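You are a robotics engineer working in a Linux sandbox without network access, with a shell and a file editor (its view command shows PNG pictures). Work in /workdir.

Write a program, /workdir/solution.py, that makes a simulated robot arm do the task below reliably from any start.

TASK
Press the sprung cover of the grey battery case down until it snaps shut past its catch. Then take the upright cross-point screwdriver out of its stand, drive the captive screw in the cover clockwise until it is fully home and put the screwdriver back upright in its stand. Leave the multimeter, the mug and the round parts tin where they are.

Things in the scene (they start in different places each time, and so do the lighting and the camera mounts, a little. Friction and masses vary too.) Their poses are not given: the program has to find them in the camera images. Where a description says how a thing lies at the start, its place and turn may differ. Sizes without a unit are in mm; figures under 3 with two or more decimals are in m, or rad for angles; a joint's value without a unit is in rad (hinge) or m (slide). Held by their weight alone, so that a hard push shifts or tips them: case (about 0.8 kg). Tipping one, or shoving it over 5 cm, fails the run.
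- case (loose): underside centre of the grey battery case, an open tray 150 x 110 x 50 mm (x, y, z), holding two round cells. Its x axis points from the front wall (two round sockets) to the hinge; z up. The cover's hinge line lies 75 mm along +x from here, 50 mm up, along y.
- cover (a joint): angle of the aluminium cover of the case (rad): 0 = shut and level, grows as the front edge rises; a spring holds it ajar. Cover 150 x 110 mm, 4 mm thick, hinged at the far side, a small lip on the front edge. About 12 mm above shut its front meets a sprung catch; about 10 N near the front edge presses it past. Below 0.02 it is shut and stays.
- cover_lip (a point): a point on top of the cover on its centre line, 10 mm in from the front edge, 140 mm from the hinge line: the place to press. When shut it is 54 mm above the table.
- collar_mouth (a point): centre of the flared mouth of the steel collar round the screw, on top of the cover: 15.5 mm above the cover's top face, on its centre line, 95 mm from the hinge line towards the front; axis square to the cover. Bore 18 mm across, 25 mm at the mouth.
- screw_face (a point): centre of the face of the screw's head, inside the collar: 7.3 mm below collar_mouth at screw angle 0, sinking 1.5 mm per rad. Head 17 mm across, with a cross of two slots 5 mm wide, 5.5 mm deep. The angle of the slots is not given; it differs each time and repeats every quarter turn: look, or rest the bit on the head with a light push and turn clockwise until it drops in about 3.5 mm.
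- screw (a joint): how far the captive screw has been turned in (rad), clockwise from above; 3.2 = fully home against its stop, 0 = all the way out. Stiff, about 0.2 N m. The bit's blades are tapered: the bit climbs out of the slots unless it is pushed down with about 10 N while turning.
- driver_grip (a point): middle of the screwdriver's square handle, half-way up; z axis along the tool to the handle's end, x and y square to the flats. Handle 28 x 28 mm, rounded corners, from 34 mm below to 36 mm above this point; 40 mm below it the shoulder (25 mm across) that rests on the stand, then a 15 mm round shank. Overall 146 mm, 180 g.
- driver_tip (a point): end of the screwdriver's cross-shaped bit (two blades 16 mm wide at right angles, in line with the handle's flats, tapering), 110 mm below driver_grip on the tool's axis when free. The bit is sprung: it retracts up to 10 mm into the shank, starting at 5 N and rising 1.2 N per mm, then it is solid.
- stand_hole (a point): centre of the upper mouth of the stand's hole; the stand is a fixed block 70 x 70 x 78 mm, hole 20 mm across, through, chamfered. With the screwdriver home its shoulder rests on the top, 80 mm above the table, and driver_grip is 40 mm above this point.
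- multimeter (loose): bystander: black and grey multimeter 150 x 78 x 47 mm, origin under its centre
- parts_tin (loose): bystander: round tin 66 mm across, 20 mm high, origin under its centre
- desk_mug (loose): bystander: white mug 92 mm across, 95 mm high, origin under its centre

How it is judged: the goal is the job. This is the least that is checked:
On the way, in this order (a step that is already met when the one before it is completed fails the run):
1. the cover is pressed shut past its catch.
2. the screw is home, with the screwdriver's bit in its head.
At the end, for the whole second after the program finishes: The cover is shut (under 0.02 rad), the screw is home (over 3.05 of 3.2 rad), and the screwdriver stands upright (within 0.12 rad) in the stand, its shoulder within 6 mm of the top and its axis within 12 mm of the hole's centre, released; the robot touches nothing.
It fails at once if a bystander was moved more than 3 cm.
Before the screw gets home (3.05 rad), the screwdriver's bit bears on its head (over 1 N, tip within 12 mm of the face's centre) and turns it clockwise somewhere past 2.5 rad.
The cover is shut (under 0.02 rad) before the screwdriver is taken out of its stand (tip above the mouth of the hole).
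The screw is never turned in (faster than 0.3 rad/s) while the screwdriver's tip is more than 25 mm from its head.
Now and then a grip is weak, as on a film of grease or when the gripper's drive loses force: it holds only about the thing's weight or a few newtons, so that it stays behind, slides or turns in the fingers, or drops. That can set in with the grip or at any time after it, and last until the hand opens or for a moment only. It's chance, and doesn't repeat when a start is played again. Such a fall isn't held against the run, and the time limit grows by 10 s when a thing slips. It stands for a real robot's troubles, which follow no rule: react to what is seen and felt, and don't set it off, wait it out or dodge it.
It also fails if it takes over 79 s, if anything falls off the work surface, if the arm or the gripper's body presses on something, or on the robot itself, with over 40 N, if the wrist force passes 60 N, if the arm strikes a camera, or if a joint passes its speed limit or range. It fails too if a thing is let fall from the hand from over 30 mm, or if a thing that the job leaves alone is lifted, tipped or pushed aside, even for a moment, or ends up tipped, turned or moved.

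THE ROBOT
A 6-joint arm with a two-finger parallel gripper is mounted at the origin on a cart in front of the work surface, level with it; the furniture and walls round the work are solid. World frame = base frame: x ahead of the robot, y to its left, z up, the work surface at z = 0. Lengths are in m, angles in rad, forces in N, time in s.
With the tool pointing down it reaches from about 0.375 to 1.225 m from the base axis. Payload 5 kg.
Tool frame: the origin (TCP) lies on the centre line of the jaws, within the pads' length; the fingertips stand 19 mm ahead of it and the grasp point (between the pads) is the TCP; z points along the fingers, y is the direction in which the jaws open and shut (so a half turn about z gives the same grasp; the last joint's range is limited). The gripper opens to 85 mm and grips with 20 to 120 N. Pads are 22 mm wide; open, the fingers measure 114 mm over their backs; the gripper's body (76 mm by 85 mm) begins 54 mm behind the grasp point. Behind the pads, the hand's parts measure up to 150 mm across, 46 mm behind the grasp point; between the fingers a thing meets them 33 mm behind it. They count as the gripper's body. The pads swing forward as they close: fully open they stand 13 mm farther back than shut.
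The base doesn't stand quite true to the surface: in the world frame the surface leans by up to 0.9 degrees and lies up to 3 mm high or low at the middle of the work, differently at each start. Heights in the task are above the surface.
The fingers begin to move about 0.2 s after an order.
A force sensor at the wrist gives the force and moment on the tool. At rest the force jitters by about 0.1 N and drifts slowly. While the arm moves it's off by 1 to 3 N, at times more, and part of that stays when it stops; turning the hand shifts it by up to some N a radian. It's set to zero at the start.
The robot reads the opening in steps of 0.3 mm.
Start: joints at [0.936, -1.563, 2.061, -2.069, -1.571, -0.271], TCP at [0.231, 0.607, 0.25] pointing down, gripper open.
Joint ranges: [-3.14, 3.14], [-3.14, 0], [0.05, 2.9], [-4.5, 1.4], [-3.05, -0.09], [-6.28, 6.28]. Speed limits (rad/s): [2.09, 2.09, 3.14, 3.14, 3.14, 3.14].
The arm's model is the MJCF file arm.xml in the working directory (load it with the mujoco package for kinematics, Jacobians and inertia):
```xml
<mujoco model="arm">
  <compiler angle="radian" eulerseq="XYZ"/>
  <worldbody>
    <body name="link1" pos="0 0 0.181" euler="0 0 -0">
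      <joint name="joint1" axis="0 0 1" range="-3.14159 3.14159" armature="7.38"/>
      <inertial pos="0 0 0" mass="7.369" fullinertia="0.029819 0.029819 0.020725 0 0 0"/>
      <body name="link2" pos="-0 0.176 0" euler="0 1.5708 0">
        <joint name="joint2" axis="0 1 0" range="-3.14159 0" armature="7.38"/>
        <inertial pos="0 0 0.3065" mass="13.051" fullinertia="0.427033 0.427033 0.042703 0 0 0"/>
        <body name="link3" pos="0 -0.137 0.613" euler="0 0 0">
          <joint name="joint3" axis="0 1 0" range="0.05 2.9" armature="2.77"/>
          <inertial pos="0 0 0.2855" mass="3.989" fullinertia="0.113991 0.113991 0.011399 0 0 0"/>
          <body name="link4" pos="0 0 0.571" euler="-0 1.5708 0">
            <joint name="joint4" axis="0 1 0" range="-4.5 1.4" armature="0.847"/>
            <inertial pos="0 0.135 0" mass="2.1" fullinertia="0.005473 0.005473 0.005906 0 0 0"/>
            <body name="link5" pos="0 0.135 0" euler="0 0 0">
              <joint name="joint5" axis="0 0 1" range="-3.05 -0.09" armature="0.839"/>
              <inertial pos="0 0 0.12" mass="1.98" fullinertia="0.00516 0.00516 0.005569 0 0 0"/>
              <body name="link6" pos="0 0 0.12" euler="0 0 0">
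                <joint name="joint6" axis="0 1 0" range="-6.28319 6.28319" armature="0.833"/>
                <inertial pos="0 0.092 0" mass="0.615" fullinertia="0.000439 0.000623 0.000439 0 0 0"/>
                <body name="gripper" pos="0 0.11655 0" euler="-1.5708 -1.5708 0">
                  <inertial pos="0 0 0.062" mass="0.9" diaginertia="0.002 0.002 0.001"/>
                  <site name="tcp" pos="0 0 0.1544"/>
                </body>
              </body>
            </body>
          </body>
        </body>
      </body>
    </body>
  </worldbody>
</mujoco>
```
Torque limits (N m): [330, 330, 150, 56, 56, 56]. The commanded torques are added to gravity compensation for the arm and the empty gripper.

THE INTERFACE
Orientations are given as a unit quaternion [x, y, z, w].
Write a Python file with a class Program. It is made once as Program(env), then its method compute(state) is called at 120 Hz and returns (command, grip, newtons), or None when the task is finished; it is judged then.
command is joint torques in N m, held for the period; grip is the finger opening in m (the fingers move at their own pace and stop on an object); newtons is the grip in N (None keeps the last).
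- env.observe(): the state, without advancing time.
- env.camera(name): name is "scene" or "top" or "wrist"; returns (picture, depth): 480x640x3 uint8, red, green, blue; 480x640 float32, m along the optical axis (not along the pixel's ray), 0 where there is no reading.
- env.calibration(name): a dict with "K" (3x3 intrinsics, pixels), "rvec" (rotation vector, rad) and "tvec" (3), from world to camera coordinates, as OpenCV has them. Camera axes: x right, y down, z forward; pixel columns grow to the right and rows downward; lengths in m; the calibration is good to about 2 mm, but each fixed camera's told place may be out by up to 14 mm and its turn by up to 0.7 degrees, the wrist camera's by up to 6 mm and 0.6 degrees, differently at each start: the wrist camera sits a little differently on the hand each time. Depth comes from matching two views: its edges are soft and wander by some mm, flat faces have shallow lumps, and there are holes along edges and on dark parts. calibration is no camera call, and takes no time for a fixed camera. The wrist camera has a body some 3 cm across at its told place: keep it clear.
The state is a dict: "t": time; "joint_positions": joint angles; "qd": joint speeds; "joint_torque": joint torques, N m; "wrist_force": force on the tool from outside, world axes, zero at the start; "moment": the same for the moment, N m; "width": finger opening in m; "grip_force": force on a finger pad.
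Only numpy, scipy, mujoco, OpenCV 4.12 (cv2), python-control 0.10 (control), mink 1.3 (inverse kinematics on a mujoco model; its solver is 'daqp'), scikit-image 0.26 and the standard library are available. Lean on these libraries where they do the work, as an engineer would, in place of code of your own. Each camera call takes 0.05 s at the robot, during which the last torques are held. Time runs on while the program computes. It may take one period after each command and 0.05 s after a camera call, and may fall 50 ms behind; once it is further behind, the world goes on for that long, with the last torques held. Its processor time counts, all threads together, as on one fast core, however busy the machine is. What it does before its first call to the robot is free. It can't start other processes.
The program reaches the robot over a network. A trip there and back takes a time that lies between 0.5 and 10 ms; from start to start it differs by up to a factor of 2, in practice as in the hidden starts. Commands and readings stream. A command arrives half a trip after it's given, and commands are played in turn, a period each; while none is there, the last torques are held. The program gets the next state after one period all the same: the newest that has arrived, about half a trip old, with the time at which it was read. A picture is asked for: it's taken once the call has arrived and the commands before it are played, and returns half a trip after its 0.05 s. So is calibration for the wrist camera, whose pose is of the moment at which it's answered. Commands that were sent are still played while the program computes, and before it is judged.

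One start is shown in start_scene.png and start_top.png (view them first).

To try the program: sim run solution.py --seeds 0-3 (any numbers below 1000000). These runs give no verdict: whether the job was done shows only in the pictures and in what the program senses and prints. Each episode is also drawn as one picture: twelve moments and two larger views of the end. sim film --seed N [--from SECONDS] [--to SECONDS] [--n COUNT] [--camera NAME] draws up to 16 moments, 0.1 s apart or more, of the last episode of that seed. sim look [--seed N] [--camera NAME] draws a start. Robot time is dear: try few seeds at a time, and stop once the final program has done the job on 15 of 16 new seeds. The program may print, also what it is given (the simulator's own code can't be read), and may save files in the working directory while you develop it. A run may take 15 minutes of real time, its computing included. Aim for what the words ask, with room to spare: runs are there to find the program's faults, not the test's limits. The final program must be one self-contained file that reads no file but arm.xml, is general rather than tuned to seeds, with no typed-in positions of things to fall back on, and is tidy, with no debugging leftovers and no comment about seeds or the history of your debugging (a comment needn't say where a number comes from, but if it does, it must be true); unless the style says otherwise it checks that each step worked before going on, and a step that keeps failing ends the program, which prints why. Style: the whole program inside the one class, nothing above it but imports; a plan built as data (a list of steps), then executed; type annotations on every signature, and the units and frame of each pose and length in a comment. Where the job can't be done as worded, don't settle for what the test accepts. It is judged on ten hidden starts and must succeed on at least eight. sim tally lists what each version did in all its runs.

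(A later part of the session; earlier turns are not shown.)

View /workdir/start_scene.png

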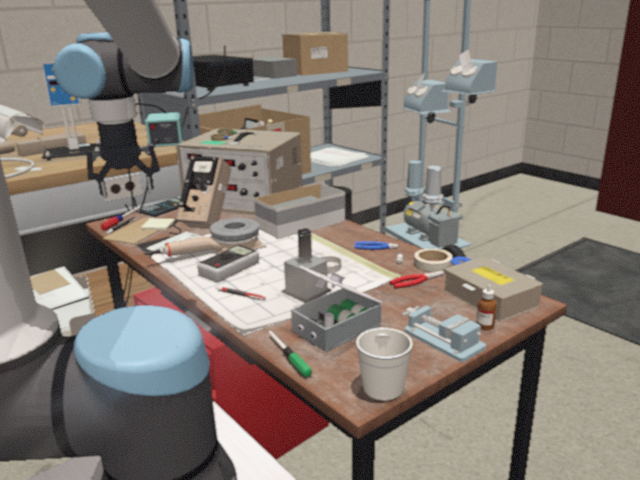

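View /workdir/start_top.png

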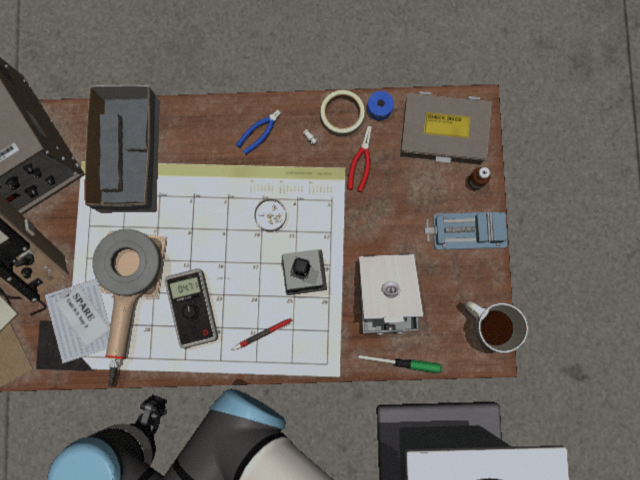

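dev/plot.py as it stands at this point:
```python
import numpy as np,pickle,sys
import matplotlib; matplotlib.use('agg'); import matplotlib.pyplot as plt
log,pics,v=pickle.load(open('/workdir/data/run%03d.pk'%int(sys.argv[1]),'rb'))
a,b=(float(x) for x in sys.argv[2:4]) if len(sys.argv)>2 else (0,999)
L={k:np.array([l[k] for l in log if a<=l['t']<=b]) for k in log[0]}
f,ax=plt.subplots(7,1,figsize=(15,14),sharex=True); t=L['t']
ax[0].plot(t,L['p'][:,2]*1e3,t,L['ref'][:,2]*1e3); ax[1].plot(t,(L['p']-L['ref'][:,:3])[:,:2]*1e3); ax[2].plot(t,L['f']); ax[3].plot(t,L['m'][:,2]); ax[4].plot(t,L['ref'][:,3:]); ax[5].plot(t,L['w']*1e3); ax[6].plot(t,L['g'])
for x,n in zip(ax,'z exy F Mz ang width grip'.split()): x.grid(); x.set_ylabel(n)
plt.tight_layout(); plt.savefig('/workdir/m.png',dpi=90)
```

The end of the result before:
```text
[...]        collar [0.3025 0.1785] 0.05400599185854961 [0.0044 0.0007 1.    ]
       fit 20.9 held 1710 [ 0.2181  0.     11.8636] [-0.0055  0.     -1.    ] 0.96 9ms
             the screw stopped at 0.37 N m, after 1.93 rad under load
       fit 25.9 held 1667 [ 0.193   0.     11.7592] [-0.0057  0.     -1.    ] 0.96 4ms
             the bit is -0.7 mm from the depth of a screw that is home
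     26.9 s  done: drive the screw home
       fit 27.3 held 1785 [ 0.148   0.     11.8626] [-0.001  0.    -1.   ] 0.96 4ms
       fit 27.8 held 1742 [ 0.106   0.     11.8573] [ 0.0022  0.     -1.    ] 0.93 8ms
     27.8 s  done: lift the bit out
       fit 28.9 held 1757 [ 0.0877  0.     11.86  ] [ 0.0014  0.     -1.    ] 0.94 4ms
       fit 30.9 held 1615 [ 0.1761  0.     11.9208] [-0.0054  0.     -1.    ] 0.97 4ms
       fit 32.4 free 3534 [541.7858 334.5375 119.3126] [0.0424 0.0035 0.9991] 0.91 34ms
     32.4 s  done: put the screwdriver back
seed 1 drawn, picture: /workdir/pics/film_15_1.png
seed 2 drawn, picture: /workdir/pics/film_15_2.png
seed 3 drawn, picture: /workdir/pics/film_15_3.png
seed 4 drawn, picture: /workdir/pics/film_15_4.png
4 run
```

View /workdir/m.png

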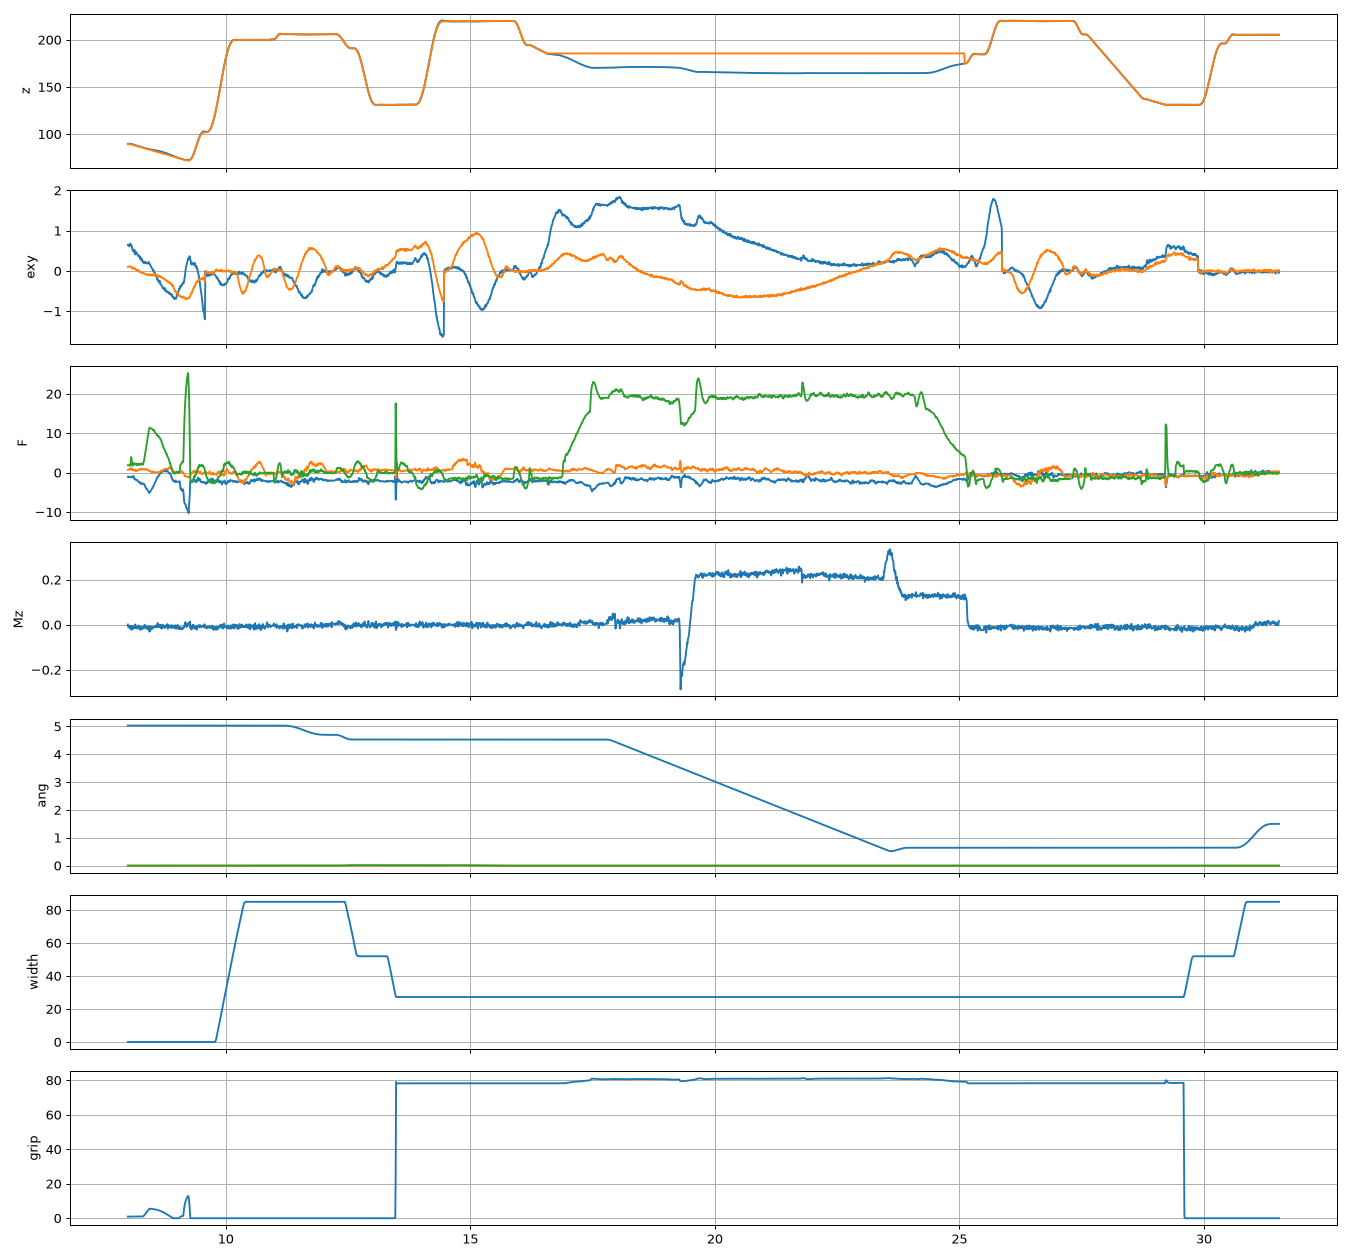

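```bash
cd /workdir; cat > dev/turn.py <<'E'
import numpy as np,pickle,sys
import matplotlib; matplotlib.use('agg'); import matplotlib.pyplot as plt
f,ax=plt.subplots(4,1,figsize=(14,13))
for k in map(int,sys.argv[1:]):
    log,pics,v=pickle.load(open('/workdir/data/run%03d.pk'%k,'rb'))
    L={n:np.array([l[n] for l in log]) for n in log[0]}
    m=L['push']>19.9; y=L['ref'][m,3]; y=y.min()-y
    ax[0].plot(y,L['p'][m,2]*1e3,label=k); ax[1].plot(y,L['m'][m,2]); ax[2].plot(L['t'],L['g']); ax[3].plot(L['t'],L['w']*1e3)
ax[0].legend(); [a.grid() for a in ax]; ax[3].set_ylim(20,45)
plt.tight_layout(); plt.savefig('/workdir/m.png',dpi=90)
E
python dev/turn.py 3 4 5 6
```

View /workdir/m.png

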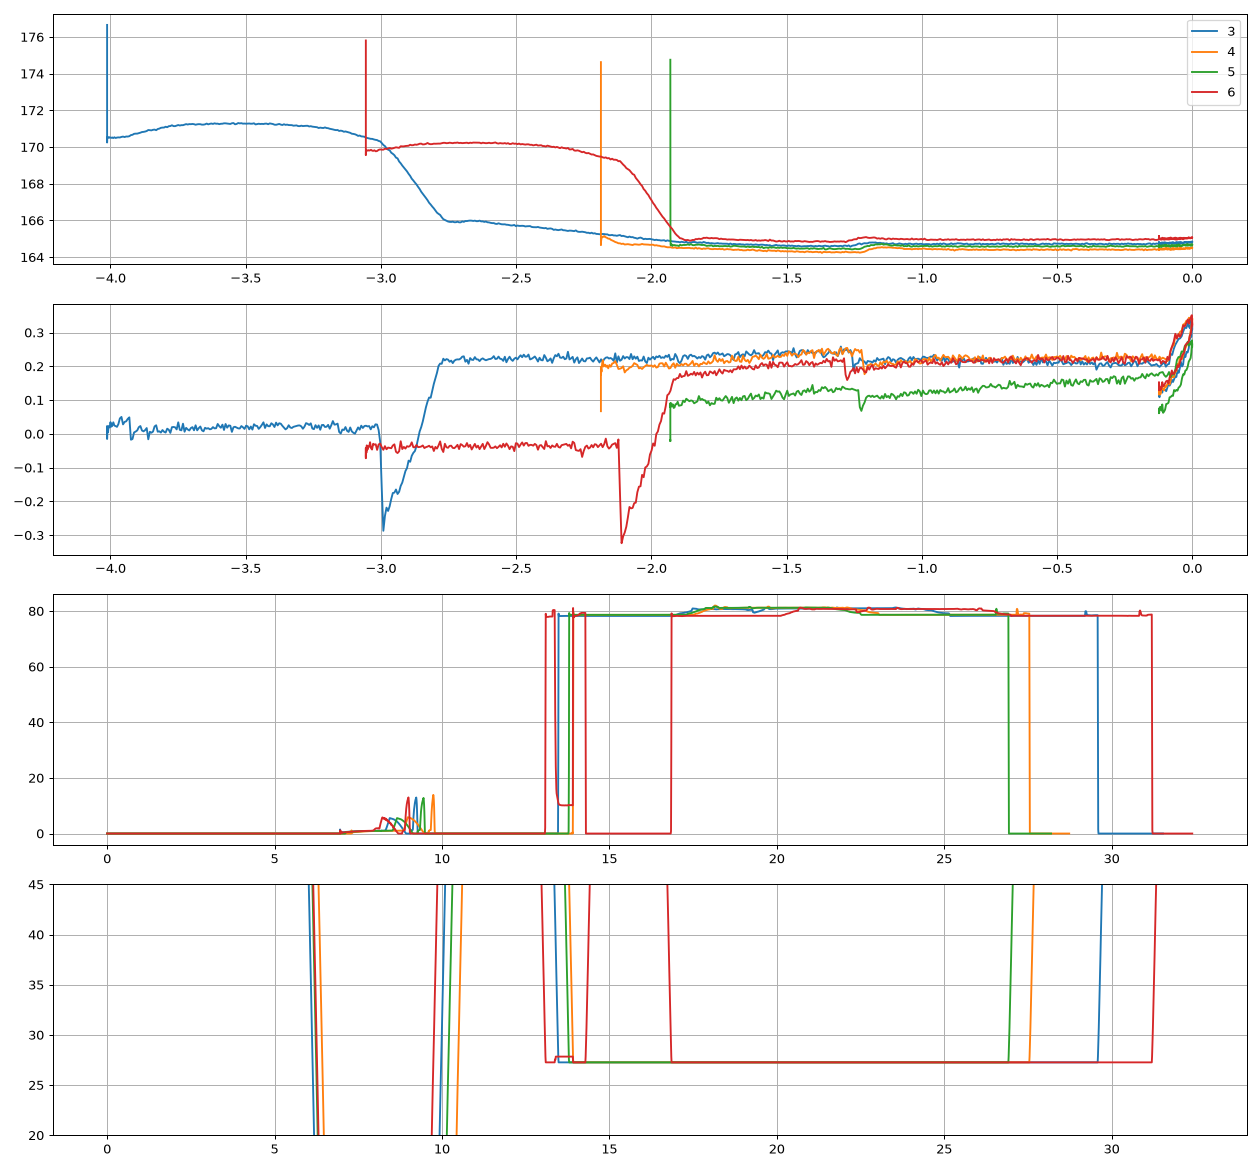

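```bash
cd /workdir; cat > dev/face.py <<'E'
import numpy as np,pickle,sys,cv2
import matplotlib; matplotlib.use('agg'); import matplotlib.pyplot as plt
K=np.array([[382.76282448,0,319.15223861],[0,382.76282448,232.74387961],[0,0,1]])
v,u=np.mgrid[:480,:640]; rays=np.dstack([u,v,np.ones_like(u)])@np.linalg.inv(K).T
f,ax=plt.subplots(4,6,figsize=(20,13))
for r,k in enumerate(map(int,sys.argv[1:])):
    log,pics,V=pickle.load(open('/workdir/data/run%03d.pk'%k,'rb')); c=V['collar']; j=0
    for i,p in enumerate(pics[4:]):
        if np.linalg.norm(p['tcp'][:2,3]-c)>.09 or p['tcp'][2,3]<.195 or j>2: continue
        T=p['tcp']@p['mount']; P=(rays*np.where(p['z']>0,p['z'],np.nan)[...,None])@T[:3,:3].T+T[:3,3]
        rad=np.hypot(P[...,0]-c[0],P[...,1]-c[1]); top=np.nanmedian(P[(rad>.025)&(rad<.04)&(P[...,2]<.06)&(P[...,2]>.045),2])
        h=P[...,2]-top+.054; m=(rad<.02)&(h<.08)
        ax[r,2*j].scatter(*(P[m][:,:2]-c).T*1e3,c=h[m]*1e3,vmin=52,vmax=70,cmap='turbo',s=14); ax[r,2*j+1].plot(rad[m]*1e3,h[m]*1e3,'.',ms=2); ax[r,2*j+1].set_ylim(48,74); ax[r,2*j+1].grid(); j+=1
        m=(rad<.007)&(h<.068); print(k,round(p['t'],1),m.sum(),np.percentile(h[m]*1e3,[10,50,75]).round(1))
plt.tight_layout(); plt.savefig('/workdir/m.png',dpi=80)
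E
python dev/face.py 3 4 5 6
```

View /workdir/m.png

```text
3 10.9 366 [55.1 56.6 59.4]
3 15.8 229 [55.3 57.1 59.8]
3 26.0 206 [53.7 55.  56.7]
4 11.4 360 [54.2 55.6 58.7]
4 16.3 224 [54.4 56.1 59.1]
4 23.9 216 [53.4 54.9 56.8]
5 11.1 354 [54.  55.2 58.4]
5 16.1 213 [54.2 55.9 59. ]
5 23.3 208 [53.4 54.9 56.5]
6 10.7 362 [53.8 55.1 57.2]
6 19.0 209 [53.9 55.9 58.6]
6 27.8 210 [53.3 54.7 56.2]
```

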